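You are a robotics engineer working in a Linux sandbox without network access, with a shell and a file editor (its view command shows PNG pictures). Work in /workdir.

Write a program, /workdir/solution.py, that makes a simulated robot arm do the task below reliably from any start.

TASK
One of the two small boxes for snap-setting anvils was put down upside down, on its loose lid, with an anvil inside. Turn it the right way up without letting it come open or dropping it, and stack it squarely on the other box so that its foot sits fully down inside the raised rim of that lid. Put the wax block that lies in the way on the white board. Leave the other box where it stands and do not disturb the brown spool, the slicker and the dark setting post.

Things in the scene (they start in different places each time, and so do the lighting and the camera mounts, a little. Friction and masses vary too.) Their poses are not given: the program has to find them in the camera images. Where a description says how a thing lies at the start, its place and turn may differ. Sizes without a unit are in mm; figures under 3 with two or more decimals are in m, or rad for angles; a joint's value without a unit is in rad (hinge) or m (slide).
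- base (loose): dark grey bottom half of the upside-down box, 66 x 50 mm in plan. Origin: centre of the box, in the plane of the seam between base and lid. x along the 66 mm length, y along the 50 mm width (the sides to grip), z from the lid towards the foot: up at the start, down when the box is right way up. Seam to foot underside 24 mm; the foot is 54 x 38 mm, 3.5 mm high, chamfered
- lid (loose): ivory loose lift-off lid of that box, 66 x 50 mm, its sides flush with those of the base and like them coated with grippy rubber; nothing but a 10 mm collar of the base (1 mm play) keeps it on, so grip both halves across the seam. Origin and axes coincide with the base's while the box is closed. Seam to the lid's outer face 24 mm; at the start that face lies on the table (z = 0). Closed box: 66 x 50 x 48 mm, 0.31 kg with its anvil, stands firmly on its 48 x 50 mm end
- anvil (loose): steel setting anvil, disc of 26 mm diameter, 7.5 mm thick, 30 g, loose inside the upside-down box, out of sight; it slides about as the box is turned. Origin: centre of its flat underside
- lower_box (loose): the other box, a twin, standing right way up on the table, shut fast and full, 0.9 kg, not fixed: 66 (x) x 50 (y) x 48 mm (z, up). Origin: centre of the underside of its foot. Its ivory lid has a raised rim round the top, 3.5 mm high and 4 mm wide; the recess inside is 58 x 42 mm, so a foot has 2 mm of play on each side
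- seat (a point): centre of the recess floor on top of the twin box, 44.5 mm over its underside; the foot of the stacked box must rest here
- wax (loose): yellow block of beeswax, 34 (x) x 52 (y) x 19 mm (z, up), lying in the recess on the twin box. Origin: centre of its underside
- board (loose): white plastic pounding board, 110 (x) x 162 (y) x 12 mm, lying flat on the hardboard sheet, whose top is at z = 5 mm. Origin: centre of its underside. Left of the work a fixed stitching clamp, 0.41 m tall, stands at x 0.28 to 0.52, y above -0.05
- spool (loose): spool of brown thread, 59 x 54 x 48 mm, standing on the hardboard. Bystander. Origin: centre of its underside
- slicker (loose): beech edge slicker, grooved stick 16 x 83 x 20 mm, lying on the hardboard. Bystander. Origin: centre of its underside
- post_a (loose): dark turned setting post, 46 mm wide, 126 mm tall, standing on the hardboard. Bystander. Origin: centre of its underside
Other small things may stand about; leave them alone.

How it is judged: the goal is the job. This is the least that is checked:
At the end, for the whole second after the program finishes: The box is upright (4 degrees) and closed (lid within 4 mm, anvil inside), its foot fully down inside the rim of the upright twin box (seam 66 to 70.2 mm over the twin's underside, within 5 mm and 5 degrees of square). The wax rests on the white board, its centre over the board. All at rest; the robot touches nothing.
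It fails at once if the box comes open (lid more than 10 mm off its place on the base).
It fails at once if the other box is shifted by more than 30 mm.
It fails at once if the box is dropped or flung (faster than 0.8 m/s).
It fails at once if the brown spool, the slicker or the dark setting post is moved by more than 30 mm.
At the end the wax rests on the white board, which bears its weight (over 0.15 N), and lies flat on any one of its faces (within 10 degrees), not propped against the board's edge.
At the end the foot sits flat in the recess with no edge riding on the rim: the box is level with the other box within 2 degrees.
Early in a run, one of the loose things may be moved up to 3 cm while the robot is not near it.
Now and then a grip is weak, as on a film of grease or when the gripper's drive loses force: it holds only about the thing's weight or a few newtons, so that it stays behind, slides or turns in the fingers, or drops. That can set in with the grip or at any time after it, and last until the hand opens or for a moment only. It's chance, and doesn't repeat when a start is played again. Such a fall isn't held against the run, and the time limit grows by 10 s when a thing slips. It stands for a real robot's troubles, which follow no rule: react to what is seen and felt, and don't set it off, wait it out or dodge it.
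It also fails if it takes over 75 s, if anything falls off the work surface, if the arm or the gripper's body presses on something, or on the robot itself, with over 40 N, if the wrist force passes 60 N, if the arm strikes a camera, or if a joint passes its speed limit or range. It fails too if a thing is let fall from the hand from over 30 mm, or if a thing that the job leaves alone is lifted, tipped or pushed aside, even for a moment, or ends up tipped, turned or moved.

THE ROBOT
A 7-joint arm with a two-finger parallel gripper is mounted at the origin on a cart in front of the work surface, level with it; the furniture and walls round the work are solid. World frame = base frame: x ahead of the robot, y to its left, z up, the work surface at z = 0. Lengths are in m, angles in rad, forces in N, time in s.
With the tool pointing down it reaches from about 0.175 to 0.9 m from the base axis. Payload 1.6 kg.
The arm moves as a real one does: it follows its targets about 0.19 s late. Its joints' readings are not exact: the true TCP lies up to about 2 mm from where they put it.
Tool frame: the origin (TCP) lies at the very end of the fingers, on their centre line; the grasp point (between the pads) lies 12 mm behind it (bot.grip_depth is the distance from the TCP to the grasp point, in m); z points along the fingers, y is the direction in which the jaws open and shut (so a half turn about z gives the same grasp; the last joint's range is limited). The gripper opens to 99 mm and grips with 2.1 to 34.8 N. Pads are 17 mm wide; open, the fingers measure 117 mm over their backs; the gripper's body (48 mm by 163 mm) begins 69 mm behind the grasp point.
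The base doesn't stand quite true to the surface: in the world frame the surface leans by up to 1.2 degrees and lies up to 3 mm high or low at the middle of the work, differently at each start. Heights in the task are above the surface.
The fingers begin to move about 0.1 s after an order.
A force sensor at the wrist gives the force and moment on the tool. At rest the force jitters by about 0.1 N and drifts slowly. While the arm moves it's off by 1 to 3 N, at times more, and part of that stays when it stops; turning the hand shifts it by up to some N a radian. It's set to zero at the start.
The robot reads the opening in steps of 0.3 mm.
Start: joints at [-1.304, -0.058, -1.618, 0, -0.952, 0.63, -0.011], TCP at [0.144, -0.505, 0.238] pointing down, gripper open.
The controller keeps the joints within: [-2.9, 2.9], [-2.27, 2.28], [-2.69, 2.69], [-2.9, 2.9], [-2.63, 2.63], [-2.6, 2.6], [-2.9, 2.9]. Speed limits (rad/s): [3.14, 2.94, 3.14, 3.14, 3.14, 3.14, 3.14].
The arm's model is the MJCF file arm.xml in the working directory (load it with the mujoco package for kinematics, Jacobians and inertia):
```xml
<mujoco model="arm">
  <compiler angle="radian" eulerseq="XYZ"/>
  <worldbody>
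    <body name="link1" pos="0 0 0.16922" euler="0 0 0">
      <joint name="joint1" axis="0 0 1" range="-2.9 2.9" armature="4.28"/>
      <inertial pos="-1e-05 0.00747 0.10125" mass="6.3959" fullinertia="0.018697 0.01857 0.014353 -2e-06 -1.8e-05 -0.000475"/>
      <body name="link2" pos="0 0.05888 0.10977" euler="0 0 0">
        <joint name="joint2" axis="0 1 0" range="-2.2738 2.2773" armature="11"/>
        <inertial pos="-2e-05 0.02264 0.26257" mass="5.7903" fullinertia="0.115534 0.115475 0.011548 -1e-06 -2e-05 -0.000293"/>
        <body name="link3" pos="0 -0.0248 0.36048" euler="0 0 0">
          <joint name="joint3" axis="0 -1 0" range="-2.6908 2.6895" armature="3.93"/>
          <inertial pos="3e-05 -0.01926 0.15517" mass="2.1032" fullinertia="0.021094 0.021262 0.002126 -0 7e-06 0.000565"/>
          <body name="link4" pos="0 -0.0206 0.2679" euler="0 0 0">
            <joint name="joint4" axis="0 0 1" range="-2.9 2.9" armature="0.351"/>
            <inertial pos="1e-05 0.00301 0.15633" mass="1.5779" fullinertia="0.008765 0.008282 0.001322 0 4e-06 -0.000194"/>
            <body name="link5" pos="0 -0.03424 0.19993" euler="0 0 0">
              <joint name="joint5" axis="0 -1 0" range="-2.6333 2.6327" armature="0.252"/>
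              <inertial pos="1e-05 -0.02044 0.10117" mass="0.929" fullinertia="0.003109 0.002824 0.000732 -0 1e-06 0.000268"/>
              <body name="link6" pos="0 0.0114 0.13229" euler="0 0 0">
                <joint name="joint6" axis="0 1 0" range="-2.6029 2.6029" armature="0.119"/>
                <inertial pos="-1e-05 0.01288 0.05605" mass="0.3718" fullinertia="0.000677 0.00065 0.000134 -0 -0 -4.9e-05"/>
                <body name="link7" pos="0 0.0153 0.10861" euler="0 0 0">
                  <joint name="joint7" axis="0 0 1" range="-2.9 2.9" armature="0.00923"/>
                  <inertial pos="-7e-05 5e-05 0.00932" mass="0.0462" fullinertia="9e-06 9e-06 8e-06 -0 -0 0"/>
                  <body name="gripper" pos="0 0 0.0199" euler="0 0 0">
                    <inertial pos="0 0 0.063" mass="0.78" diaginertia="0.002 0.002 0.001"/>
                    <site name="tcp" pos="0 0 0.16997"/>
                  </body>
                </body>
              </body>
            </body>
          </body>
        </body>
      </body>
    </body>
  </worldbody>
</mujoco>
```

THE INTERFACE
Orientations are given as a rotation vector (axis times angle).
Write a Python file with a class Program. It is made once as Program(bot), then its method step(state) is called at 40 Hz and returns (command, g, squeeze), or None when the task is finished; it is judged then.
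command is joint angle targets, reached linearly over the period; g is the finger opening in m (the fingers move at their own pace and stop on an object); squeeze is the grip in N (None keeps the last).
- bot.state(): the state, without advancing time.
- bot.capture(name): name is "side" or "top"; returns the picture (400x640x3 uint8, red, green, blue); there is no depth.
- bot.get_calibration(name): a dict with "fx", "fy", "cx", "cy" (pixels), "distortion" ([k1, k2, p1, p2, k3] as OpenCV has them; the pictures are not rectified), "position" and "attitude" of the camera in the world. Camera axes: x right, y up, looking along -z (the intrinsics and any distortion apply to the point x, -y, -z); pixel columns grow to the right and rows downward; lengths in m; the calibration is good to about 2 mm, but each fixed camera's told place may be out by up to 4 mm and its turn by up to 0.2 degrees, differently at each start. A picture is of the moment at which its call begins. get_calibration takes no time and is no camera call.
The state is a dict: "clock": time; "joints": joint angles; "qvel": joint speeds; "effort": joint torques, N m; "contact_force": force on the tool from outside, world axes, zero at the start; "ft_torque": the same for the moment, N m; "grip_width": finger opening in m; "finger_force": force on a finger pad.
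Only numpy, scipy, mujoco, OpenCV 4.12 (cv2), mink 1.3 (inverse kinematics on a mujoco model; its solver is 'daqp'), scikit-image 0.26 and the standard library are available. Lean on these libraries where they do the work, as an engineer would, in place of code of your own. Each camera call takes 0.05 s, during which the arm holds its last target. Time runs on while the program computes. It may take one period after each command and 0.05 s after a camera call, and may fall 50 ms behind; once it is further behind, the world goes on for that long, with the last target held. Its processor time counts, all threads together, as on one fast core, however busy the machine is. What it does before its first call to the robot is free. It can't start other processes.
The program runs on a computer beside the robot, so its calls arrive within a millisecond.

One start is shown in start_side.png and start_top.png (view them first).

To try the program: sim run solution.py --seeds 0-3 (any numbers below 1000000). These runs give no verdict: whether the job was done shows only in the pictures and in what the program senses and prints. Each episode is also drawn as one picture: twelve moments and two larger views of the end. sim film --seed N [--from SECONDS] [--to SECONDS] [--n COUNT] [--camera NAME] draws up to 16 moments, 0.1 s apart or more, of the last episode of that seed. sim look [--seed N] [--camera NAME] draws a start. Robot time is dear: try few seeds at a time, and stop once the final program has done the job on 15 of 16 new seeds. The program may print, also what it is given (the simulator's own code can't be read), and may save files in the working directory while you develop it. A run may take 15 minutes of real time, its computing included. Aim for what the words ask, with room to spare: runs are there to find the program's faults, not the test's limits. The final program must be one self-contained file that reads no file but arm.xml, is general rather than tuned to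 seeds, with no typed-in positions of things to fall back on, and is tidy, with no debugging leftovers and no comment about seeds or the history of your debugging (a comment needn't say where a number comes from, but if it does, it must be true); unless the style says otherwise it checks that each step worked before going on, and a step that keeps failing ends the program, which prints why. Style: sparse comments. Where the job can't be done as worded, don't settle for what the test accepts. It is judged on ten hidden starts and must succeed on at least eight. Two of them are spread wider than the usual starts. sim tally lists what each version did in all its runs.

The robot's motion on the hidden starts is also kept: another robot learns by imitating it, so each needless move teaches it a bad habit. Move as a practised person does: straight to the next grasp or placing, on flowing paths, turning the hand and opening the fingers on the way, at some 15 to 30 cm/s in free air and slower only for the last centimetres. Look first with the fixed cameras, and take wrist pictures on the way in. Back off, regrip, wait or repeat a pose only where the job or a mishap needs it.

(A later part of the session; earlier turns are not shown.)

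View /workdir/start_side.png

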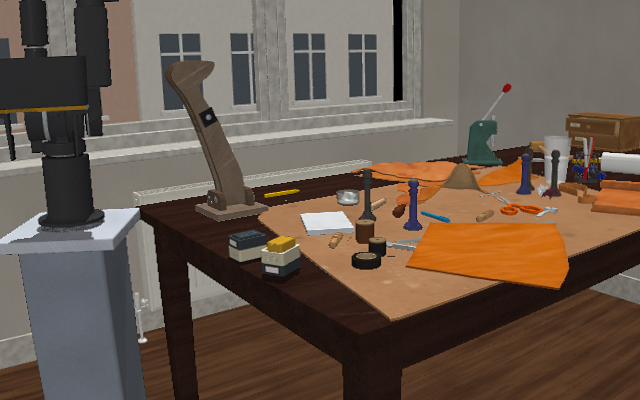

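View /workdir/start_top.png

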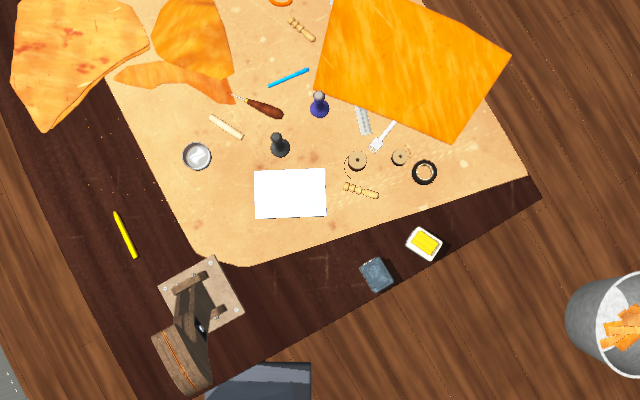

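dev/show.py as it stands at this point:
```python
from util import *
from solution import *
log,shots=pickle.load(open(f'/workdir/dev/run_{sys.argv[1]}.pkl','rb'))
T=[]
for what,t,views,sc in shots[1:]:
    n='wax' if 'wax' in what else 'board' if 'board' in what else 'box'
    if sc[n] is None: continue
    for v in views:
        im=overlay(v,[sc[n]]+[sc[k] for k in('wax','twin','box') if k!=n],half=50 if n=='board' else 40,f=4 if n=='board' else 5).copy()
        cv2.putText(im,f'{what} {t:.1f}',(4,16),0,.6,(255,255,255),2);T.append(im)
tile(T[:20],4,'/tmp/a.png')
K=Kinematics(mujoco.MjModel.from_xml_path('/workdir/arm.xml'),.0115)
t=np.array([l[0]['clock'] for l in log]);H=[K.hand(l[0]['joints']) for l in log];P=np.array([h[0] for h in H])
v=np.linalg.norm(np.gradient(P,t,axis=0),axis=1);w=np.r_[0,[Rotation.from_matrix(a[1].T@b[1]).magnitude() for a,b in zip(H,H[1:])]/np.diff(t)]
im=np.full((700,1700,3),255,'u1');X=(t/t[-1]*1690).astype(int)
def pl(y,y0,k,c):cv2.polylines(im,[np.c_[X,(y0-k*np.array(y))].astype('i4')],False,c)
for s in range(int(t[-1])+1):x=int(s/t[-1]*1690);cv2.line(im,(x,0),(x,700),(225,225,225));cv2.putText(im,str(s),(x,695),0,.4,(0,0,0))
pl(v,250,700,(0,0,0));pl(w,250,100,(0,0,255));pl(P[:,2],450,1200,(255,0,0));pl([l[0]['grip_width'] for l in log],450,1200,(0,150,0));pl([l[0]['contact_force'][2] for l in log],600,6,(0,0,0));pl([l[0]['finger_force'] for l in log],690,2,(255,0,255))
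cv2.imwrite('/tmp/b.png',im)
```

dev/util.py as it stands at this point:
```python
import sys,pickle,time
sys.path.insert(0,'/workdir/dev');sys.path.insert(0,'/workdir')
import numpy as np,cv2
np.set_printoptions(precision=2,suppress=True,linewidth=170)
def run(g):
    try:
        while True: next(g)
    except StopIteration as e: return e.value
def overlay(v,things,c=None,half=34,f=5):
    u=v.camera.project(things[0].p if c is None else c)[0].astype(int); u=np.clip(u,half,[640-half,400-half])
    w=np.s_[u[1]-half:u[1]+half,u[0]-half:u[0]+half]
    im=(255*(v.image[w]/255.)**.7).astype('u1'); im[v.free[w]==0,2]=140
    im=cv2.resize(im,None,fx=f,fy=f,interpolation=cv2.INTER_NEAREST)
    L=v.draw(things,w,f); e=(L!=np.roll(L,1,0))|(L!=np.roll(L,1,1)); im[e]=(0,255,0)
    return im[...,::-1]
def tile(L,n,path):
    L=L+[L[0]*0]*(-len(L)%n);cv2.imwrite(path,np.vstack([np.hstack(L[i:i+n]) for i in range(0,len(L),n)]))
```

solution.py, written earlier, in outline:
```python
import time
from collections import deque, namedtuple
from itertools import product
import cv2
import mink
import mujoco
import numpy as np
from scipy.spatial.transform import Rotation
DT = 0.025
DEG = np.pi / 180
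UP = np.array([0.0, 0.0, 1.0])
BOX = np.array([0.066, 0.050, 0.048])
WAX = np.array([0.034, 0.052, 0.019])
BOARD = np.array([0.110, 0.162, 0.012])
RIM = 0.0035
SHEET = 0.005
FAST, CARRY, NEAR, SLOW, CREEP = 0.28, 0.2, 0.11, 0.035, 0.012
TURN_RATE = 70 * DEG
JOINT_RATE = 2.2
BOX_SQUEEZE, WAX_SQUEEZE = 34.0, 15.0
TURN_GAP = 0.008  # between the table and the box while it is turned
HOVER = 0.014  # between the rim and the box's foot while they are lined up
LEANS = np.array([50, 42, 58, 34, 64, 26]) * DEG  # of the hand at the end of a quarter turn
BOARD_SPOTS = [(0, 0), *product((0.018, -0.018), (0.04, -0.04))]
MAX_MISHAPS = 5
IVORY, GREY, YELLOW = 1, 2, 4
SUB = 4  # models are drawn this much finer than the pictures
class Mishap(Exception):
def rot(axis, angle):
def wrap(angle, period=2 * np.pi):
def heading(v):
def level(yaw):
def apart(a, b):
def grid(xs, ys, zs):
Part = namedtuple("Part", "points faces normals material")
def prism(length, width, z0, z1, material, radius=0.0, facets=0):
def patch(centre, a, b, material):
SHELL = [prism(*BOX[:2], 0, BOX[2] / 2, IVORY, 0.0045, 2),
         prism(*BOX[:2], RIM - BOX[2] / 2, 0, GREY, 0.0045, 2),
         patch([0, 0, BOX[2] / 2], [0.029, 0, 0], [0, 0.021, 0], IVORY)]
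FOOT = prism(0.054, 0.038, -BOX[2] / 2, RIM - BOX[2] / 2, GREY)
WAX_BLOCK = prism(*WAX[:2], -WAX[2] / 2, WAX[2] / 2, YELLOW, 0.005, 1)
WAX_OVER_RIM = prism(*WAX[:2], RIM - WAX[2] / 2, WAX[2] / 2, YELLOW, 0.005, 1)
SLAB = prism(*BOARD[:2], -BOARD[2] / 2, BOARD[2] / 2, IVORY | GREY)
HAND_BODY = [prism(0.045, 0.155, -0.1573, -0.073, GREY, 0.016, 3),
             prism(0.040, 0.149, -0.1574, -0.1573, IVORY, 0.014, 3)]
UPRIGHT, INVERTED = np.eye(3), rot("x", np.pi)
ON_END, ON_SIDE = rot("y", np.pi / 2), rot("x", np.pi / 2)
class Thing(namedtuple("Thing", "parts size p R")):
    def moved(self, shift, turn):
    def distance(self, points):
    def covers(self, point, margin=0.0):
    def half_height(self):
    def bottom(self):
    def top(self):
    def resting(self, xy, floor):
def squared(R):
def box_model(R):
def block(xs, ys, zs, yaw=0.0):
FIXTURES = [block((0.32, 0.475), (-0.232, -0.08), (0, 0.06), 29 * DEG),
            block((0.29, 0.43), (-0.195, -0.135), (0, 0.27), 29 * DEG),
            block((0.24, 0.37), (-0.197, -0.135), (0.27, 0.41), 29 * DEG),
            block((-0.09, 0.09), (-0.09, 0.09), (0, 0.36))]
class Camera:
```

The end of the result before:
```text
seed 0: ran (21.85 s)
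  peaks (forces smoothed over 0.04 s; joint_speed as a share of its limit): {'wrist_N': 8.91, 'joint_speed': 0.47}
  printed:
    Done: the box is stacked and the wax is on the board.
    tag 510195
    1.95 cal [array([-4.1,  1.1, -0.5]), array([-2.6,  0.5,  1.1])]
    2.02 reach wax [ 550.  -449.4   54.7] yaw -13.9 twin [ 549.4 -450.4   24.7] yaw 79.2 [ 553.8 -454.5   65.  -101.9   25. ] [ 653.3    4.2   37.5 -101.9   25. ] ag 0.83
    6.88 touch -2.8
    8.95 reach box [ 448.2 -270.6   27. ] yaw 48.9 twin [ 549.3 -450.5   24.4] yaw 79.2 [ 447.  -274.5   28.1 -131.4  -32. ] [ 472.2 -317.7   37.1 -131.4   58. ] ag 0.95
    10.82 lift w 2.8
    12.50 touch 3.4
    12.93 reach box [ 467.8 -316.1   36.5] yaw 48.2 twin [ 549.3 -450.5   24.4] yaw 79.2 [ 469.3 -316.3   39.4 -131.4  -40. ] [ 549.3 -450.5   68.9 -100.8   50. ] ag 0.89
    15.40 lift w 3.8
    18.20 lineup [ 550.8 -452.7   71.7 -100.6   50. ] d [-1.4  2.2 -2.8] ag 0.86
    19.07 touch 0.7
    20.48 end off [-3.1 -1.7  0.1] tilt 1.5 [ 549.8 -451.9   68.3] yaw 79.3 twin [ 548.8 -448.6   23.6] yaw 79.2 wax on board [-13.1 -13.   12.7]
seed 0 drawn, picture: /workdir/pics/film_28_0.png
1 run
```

```bash
cd /workdir; python dev/show.py 510195
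```

View /tmp/a.png

View /tmp/b.png

View /workdir/pics/film_28_0.png

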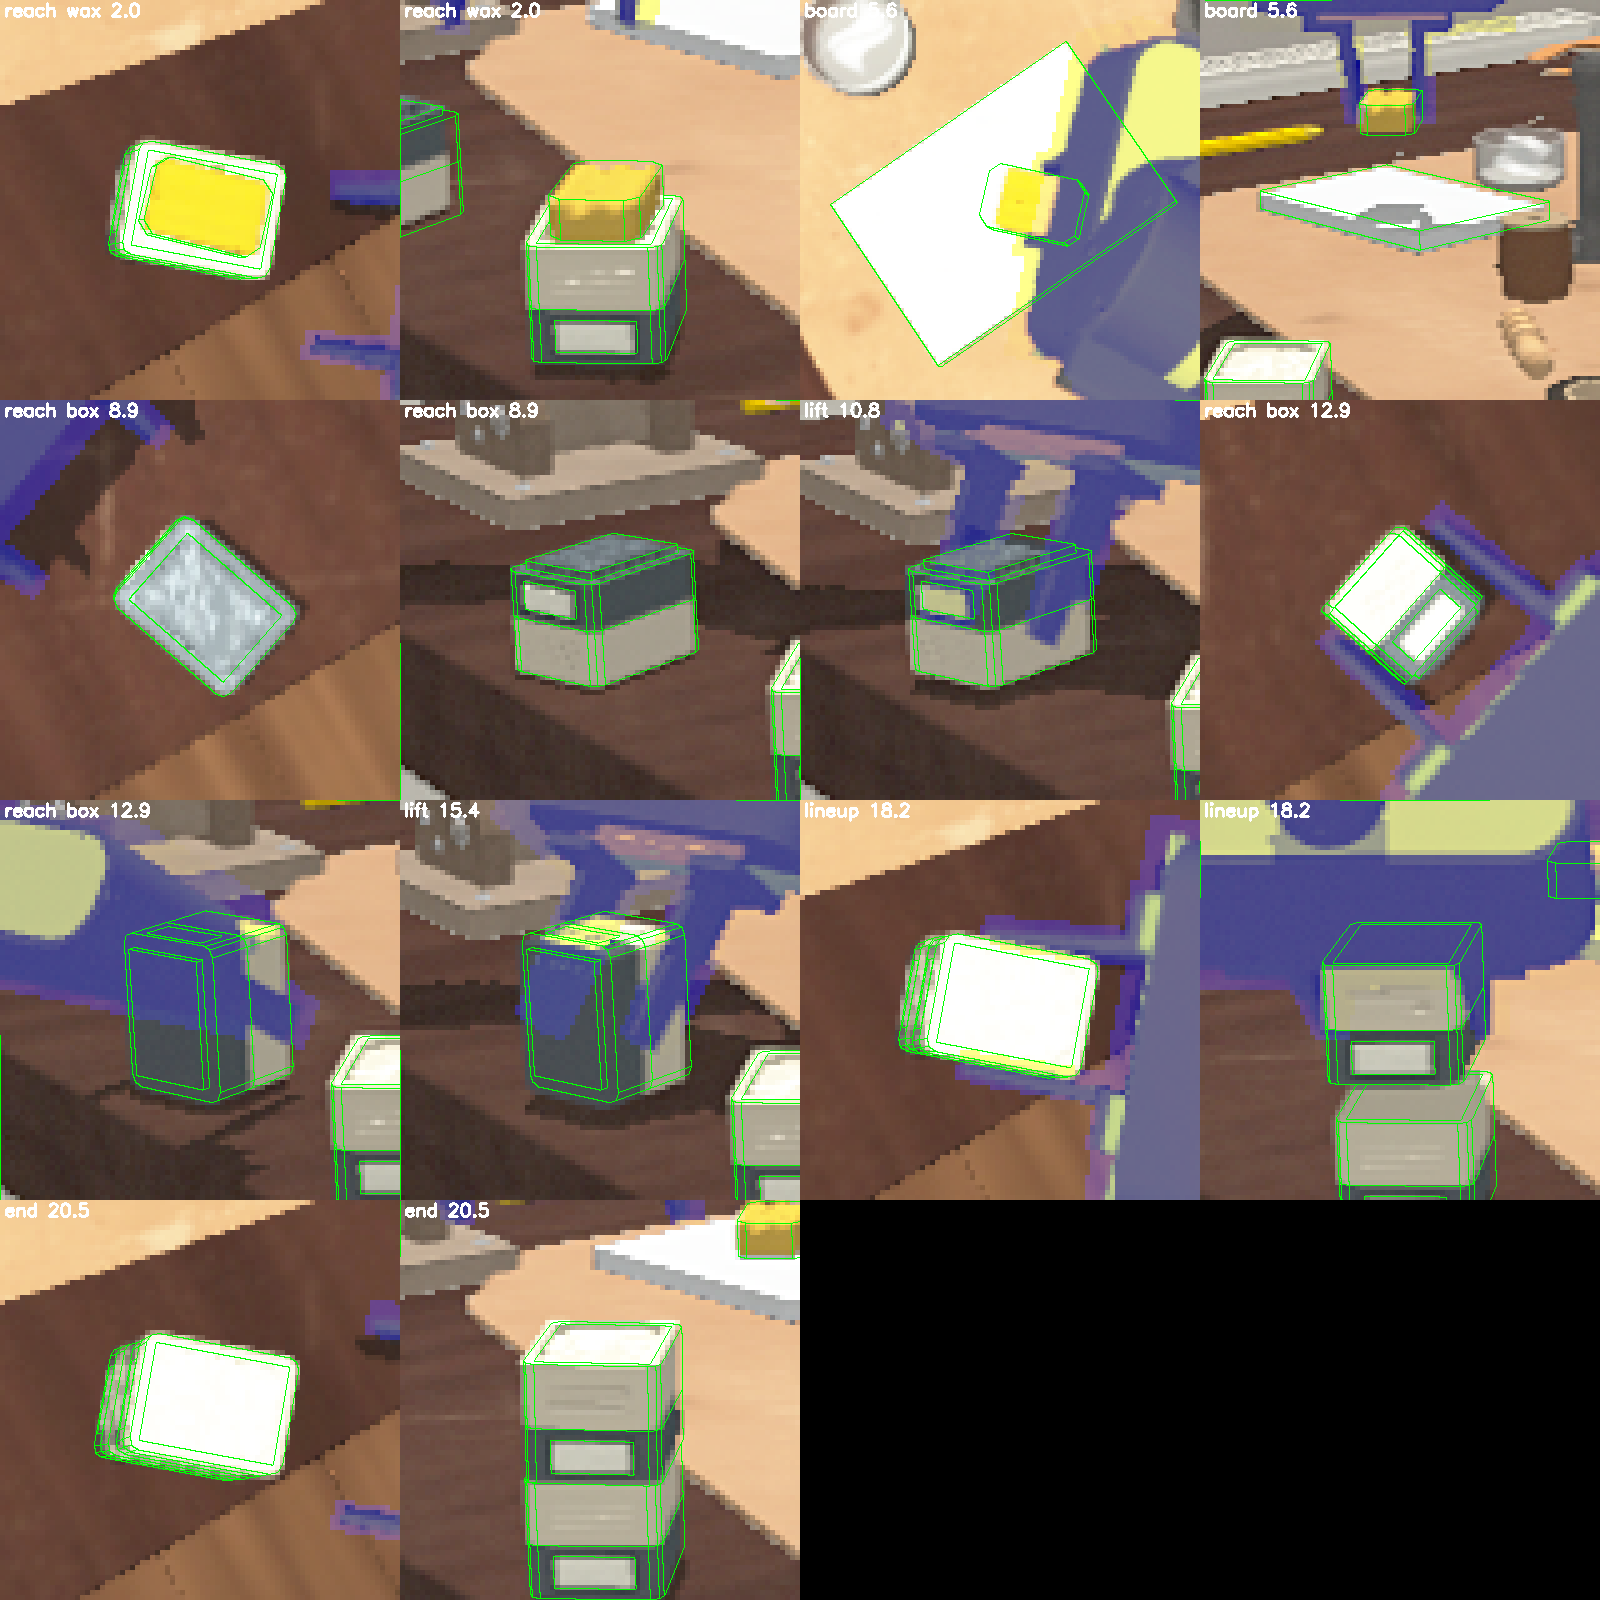

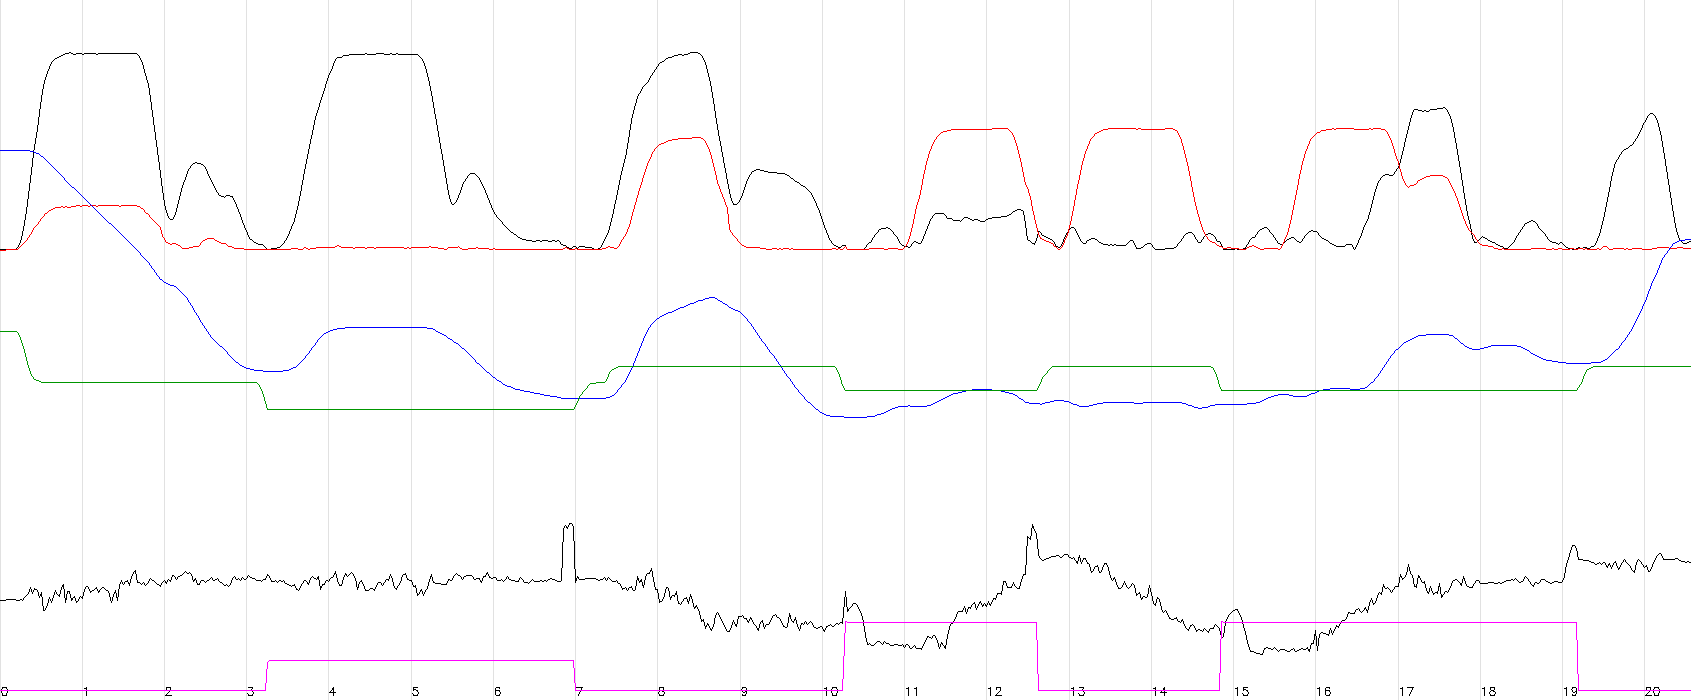

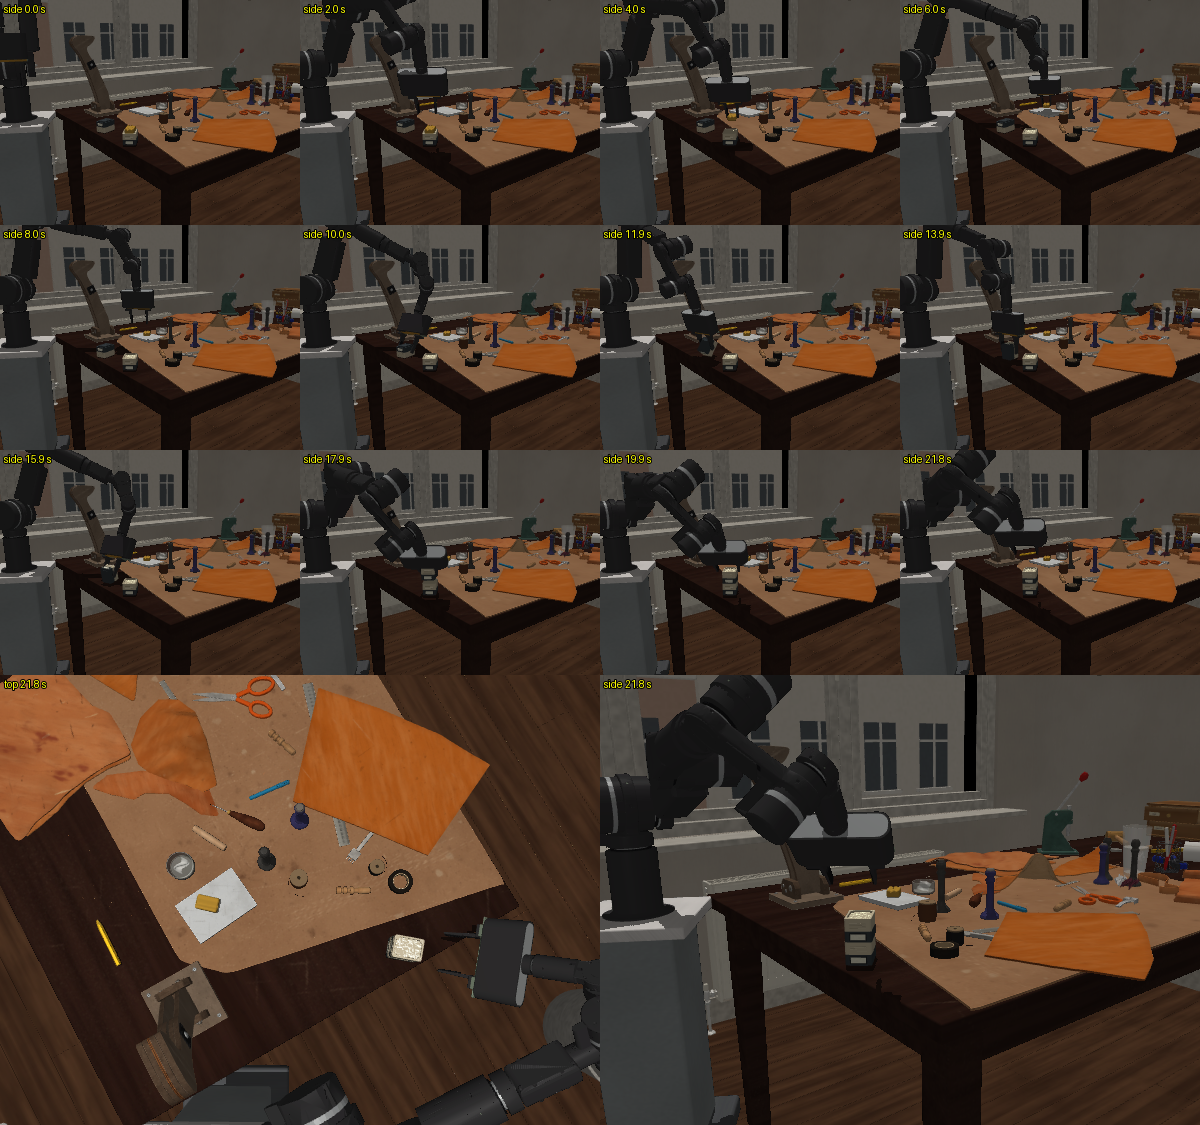

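```bash
cd /workdir; cat > dev/calchk.py <<'E'
from util import *
from solution import *
K=Kinematics(mujoco.MjModel.from_xml_path('/workdir/arm.xml'),.0115)
for tag in sys.argv[1:]:
  log,shots=pickle.load(open(f'/workdir/dev/run_{tag}.pkl','rb'));T=[];print(tag)
  for what,t,views,sc in shots[1:]:
    o=[]
    for v in views:
        h=Thing(HAND_BODY,None,*K.hand(v.joints));v.mask(K.limbs(v.joints),K.blocks(v.joints,v.opening)[:-1])
        f=run(fit([v],h,[slide(a,.005) for a in v.camera.R.T[:2]]));o.append((f.p-h.p)*1e3);T.append(overlay(v,[f],h.p-h.R[:,2]*.11,50,4))
    print(what,round(t,1),*o,'board',sc['board'].p*1e3)
tile(T[:16],4,'/tmp/a.png')
E
python dev/calchk.py 510195; cat > dev/tr.py <<'E'
from util import *
from solution import *
K=Kinematics(mujoco.MjModel.from_xml_path('/workdir/arm.xml'),.0115)
log,shots=pickle.load(open(f'/workdir/dev/run_{sys.argv[1]}.pkl','rb'))
for st,q,p,g in log[::int(sys.argv[4]) if len(sys.argv)>4 else 2]:
    if float(sys.argv[2])<st['clock']<float(sys.argv[3]):
        h,R=K.hand(st['joints']);print('%.2f'%st['clock'],np.r_[p[:3]*1e3,p[3:]/DEG].round(1),(h*1e3).round(1),round(np.arccos(-R[2,2])/DEG,1),st['contact_force'].round(1),st['ft_torque'],round(st['grip_width']*1e3,1),round(st['finger_force'],1))
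E
python dev/tr.py 510195 10.1 13
```

View /tmp/a.png

```text
510195
reach wax 2.0 [-0.15  0.04 -0.02] [ 0.12 -0.02 -0.03] board [653.33   4.18  11.  ]
board 5.6 [ 1.24 -1.27  0.13] [-1.72  0.2   0.18] board [650.37 -13.75  19.45]
reach box 8.9 [0.1  0.31 0.02] [-0.47  0.27  0.98] board [650.37 -13.75  19.45]
lift 10.8 [0.12 0.08 0.38] board [650.37 -13.75  19.45]
reach box 12.9 [-2.71  0.39 -0.31] [-1.43 -0.06 -0.84] board [650.37 -13.75  19.45]
lift 15.4 [-0.24  0.18  0.69] board [650.37 -13.75  19.45]
lineup 18.2 [-2.34 -0.38 -0.28] [-0.89 -0.07 -0.64] board [650.37 -13.75  19.45]
end 20.5 [-2.27 -0.44 -0.27] [ 0.25 -0.32 -1.28] board [650.37 -13.75  19.45]
10.15 [ 448.2 -270.6   27.  -131.1  -32. ] [ 448.5 -270.2   27.8] 32.0 [ 5.6 -6.  -4.3] [ 0.05 -0.44  0.15] 70.0 0.0
10.20 [ 448.2 -270.6   27.  -131.1  -32. ] [ 448.5 -270.4   27.6] 32.0 [ 5.5 -6.3 -4.1] [ 0.05 -0.43  0.16] 64.3 0.0
10.25 [ 448.2 -270.6   27.  -131.1  -32. ] [ 448.6 -270.4   27.5] 32.0 [ 5.2 -6.4 -3.9] [ 0.06 -0.44  0.14] 53.5 0.0
10.30 [ 448.2 -270.6   27.1 -131.1  -32. ] [ 448.9 -270.5   27.5] 32.0 [ 6.3 -5.  -1.9] [ 0.18 -0.42  0.08] 49.6 34.0
10.35 [ 448.2 -270.6   27.5 -131.1  -32. ] [ 448.9 -270.6   27.5] 32.0 [ 6.2 -4.7 -1. ] [ 0.15 -0.34  0.06] 49.6 34.0
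10.40 [ 448.2 -270.6   28.2 -131.1  -32. ] [ 448.9 -270.6   27.5] 32.0 [ 6.2 -5.  -0.6] [ 0.05 -0.34  0.08] 49.6 34.0
10.45 [ 448.2 -270.6   29.4 -131.1  -32. ] [ 448.8 -270.6   27.5] 32.0 [ 6.3 -5.7 -1.6] [ 0.   -0.38  0.12] 49.6 34.0
10.50 [ 448.2 -270.6   30.9 -131.1  -32. ] [ 448.9 -270.5   27.5] 32.0 [ 6.5 -5.9 -3.7] [ 0.17 -0.55  0.14] 49.6 34.0
10.55 [ 448.2 -270.6   32.7 -131.1  -32. ] [ 448.7 -270.6   27.5] 32.0 [ 5.8 -6.6 -7.4] [ 0.32 -0.66  0.14] 49.6 34.0
10.60 [ 448.2 -270.6   34.2 -131.1  -32. ] [ 448.3 -270.5   27.8] 32.0 [ 5.8 -6.7 -7.6] [ 0.33 -0.66  0.13] 49.6 34.0
10.65 [ 448.2 -270.6   35.5 -131.1  -32. ] [ 448.  -270.4   28.7] 32.0 [ 6.  -6.9 -7.2] [ 0.32 -0.68  0.14] 49.6 34.0
10.70 [ 448.2 -270.6   36.4 -131.1  -32. ] [ 447.7 -270.4   29.9] 32.0 [ 6.3 -6.9 -6.9] [ 0.32 -0.67  0.14] 49.6 34.0
10.75 [ 448.2 -270.6   36.8 -131.1  -32. ] [ 447.5 -270.4   31.4] 32.0 [ 5.3 -7.2 -7. ] [ 0.32 -0.65  0.12] 49.6 34.0
10.80 [ 448.2 -270.6   37.  -131.1  -32. ] [ 447.5 -270.4   33. ] 32.0 [ 4.7 -7.4 -7.3] [ 0.32 -0.66  0.14] 49.6 34.0
10.90 [ 448.2 -270.7   37.1 -131.1  -31.8] [ 448.1 -270.6   35.5] 32.0 [ 5.9 -6.8 -7.4] [ 0.3  -0.66  0.14] 49.6 34.0
10.95 [ 448.4 -271.1   37.4 -131.1  -31. ] [ 448.3 -270.7   36.3] 32.0 [ 5.8 -6.8 -7.5] [ 0.31 -0.65  0.14] 49.6 34.0
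11.00 [ 448.8 -271.9   37.9 -131.1  -29.5] [ 448.4 -270.6   36.5] 31.9 [ 5.8 -6.5 -7.9] [ 0.3  -0.68  0.14] 49.6 34.0
11.05 [ 449.5 -273.1   38.8 -131.1  -27.1] [ 448.3 -270.4   36.7] 31.7 [ 6.2 -6.1 -7.5] [ 0.32 -0.66  0.14] 49.6 34.0
11.10 [ 450.3 -274.7   40.  -131.1  -24.1] [ 448.4 -270.4   36.5] 31.2 [ 5.6 -6.9 -7.9] [ 0.31 -0.64  0.12] 49.6 34.0
11.15 [ 451.2 -276.5   41.3 -131.1  -20.6] [ 448.8 -270.4   36. ] 30.1 [ 5.1 -5.9 -8. ] [ 0.32 -0.66  0.13] 49.6 34.0
11.20 [ 452.1 -278.4   42.6 -131.1  -17.1] [ 448.9 -270.8   35.9] 28.5 [ 4.8 -4.9 -8.2] [ 0.3  -0.66  0.11] 49.6 34.0
11.25 [ 453.1 -280.2   44.  -131.2  -13.6] [ 449.  -271.6   36.3] 26.2 [ 6.  -5.1 -6.9] [ 0.27 -0.62  0.1 ] 49.6 34.0
11.30 [ 454.  -282.    45.2 -131.2  -10.1] [ 449.3 -272.8   37.3] 23.5 [ 5.  -6.8 -6.2] [ 0.22 -0.57  0.08] 49.6 34.0
11.35 [ 454.9 -283.9   46.5 -131.2   -6.6] [ 449.7 -274.4   38.9] 20.5 [ 5.3 -6.1 -5.9] [ 0.16 -0.52  0.08] 49.6 34.0
11.40 [ 455.9 -285.7   47.6 -131.2   -3.1] [ 450.3 -276.2   40.6] 17.3 [ 6.4 -6.3 -6.7] [ 0.09 -0.48  0.06] 49.6 34.0
11.45 [ 456.8 -287.5   48.6 -131.2    0.4] [ 451.  -277.9   42.4] 14.0 [ 6.3 -6.5 -7.1] [ 0.03 -0.44  0.06] 49.6 34.0
11.50 [ 457.7 -289.4   49.4 -131.2    3.9] [ 451.8 -279.7   44.1] 10.6 [ 6.2 -6.5 -8.2] [-0.13 -0.32  0.03] 49.6 34.0
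11.55 [ 458.7 -291.2   50.1 -131.2    7.4] [ 452.4 -281.4   45.5] 7.2 [ 5.9 -5.6 -4.6] [-0.07 -0.33  0.02] 49.6 34.0
11.60 [ 459.6 -293.    50.6 -131.2   10.9] [ 453.2 -283.1   46.7] 3.8 [ 5.9 -5.3 -3.8] [-0.12 -0.28 -0.  ] 49.6 34.0
11.65 [ 460.5 -294.9   51.  -131.2   14.4] [ 454.  -284.8   47.7] 0.8 [ 7.2 -5.5 -1.9] [-0.17 -0.24 -0.03] 49.6 34.0
11.70 [ 461.5 -296.7   51.3 -131.2   17.9] [ 454.8 -286.5   48.5] 3.3 [ 5.7 -6.2 -2. ] [-0.21 -0.18 -0.03] 49.6 34.0
11.75 [ 462.4 -298.5   51.4 -131.3   21.4] [ 455.8 -288.5   49.2] 6.7 [ 7.1 -6.9 -2.2] [-0.28 -0.15 -0.06] 49.6 34.0
11.80 [ 463.3 -300.4   51.4 -131.3   24.9] [ 456.8 -290.3   49.9] 10.1 [ 5.8 -5.4 -1.4] [-0.32 -0.1  -0.08] 49.6 34.0
11.85 [ 464.3 -302.2   51.1 -131.3   28.4] [ 457.7 -292.2   50.4] 13.6 [ 5.7 -6.1 -0.5] [-0.34 -0.03 -0.08] 49.6 34.0
11.90 [ 465.2 -304.    50.8 -131.3   31.9] [ 458.7 -294.2   50.5] 17.0 [ 7.2 -6.2 -1. ] [-0.41 -0.   -0.11] 49.6 34.0
11.95 [ 466.1 -305.9   50.3 -131.3   35.4] [ 459.6 -296.    50.4] 20.5 [ 8.4 -6.3 -1. ] [-0.44  0.05 -0.12] 49.6 34.0
12.00 [ 467.1 -307.7   49.7 -131.3   38.9] [ 460.6 -297.8   50.3] 23.9 [ 6.8 -6.6 -1.1] [-0.48  0.11 -0.13] 49.6 34.0
12.05 [ 468.  -309.6   48.9 -131.3   42.4] [ 461.6 -299.8   50.1] 27.4 [ 6.3 -5.1 -0.9] [-0.5   0.15 -0.14] 49.6 34.0
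12.10 [ 468.9 -311.4   47.9 -131.3   45.9] [ 462.8 -301.7   49.7] 30.9 [ 6.2 -5.7  0.1] [-0.53  0.2  -0.15] 49.6 34.0
12.15 [ 469.8 -313.2   46.9 -131.3   49.3] [ 463.9 -303.7   49.3] 34.3 [ 7.3 -6.4  1. ] [-0.55  0.24 -0.18] 49.6 34.0
12.20 [ 470.7 -314.9   45.7 -131.3   52.5] [ 465.  -305.7   48.7] 37.8 [ 6.  -7.4  3.1] [-0.58  0.29 -0.16] 49.6 34.0
12.25 [ 471.4 -316.2   44.3 -131.3   55. ] [ 466.1 -307.7   47.9] 41.3 [ 5.8 -4.9  2.1] [-0.6   0.33 -0.19] 49.6 34.0
12.30 [ 471.8 -317.1   42.9 -131.3   56.7] [ 467.2 -309.8   46.8] 44.7 [ 5.  -6.3  2.2] [-0.63  0.36 -0.2 ] 49.6 34.0
12.35 [ 472.1 -317.6   41.4 -131.3   57.7] [ 468.1 -311.9   45.3] 47.9 [ 6.2 -5.9  2.3] [-0.64  0.39 -0.21] 49.6 34.0
12.40 [ 472.1 -317.7   40.1 -131.4   58. ] [ 468.8 -313.9   43.3] 50.7 [ 3.7 -6.6  1.8] [-0.68  0.44 -0.23] 49.6 34.0
12.45 [ 472.2 -317.7   38.9 -131.4   58. ] [ 469.1 -315.5   41. ] 53.0 [ 3.2 -7.2  4.2] [-0.69  0.46 -0.22] 49.6 34.0
12.50 [ 472.2 -317.7   39.4 -131.4   58. ] [ 469.3 -316.3   39.4] 54.8 [ 1.6 -9.6 10.5] [-0.06  0.15 -0.15] 49.6 34.0
12.55 [ 472.2 -317.7   39.4 -131.4   58. ] [ 469.5 -316.5   38.9] 56.2 [ 0.6 -8.7 12.6] [0.27 0.17 0.12] 49.6 34.0
12.60 [ 472.2 -317.7   39.4 -131.4   58. ] [ 469.7 -316.7   38.6] 57.0 [ 1.1 -7.4 11.1] [0.29 0.28 0.26] 49.6 34.0
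12.65 [ 472.2 -317.7   39.4 -131.4   58. ] [ 470.6 -317.6   38.2] 57.3 [ 4.7 -7.7  7. ] [-0.33  0.17 -0.25] 55.6 0.0
12.80 [ 472.1 -317.7   39.4 -131.4   57.8] [ 472.4 -317.7   40.8] 57.7 [ 4.4 -7.3  7.3] [-0.28  0.15 -0.22] 69.4 0.0
12.85 [ 472.1 -317.7   39.4 -131.4   57. ] [ 472.7 -317.9   41.2] 57.8 [ 4.5 -7.6  7.4] [-0.29  0.15 -0.24] 69.7 0.0
12.90 [ 472.1 -317.7   39.4 -131.4   55.5] [ 472.8 -318.    41.2] 57.8 [ 4.6 -7.5  7.1] [-0.28  0.17 -0.23] 70.0 0.0
12.95 [ 472.  -317.7   39.4 -131.4   53.1] [ 472.8 -318.3   40.8] 57.6 [ 4.6 -8.   7.6] [-0.28  0.15 -0.23] 70.0 0.0
```

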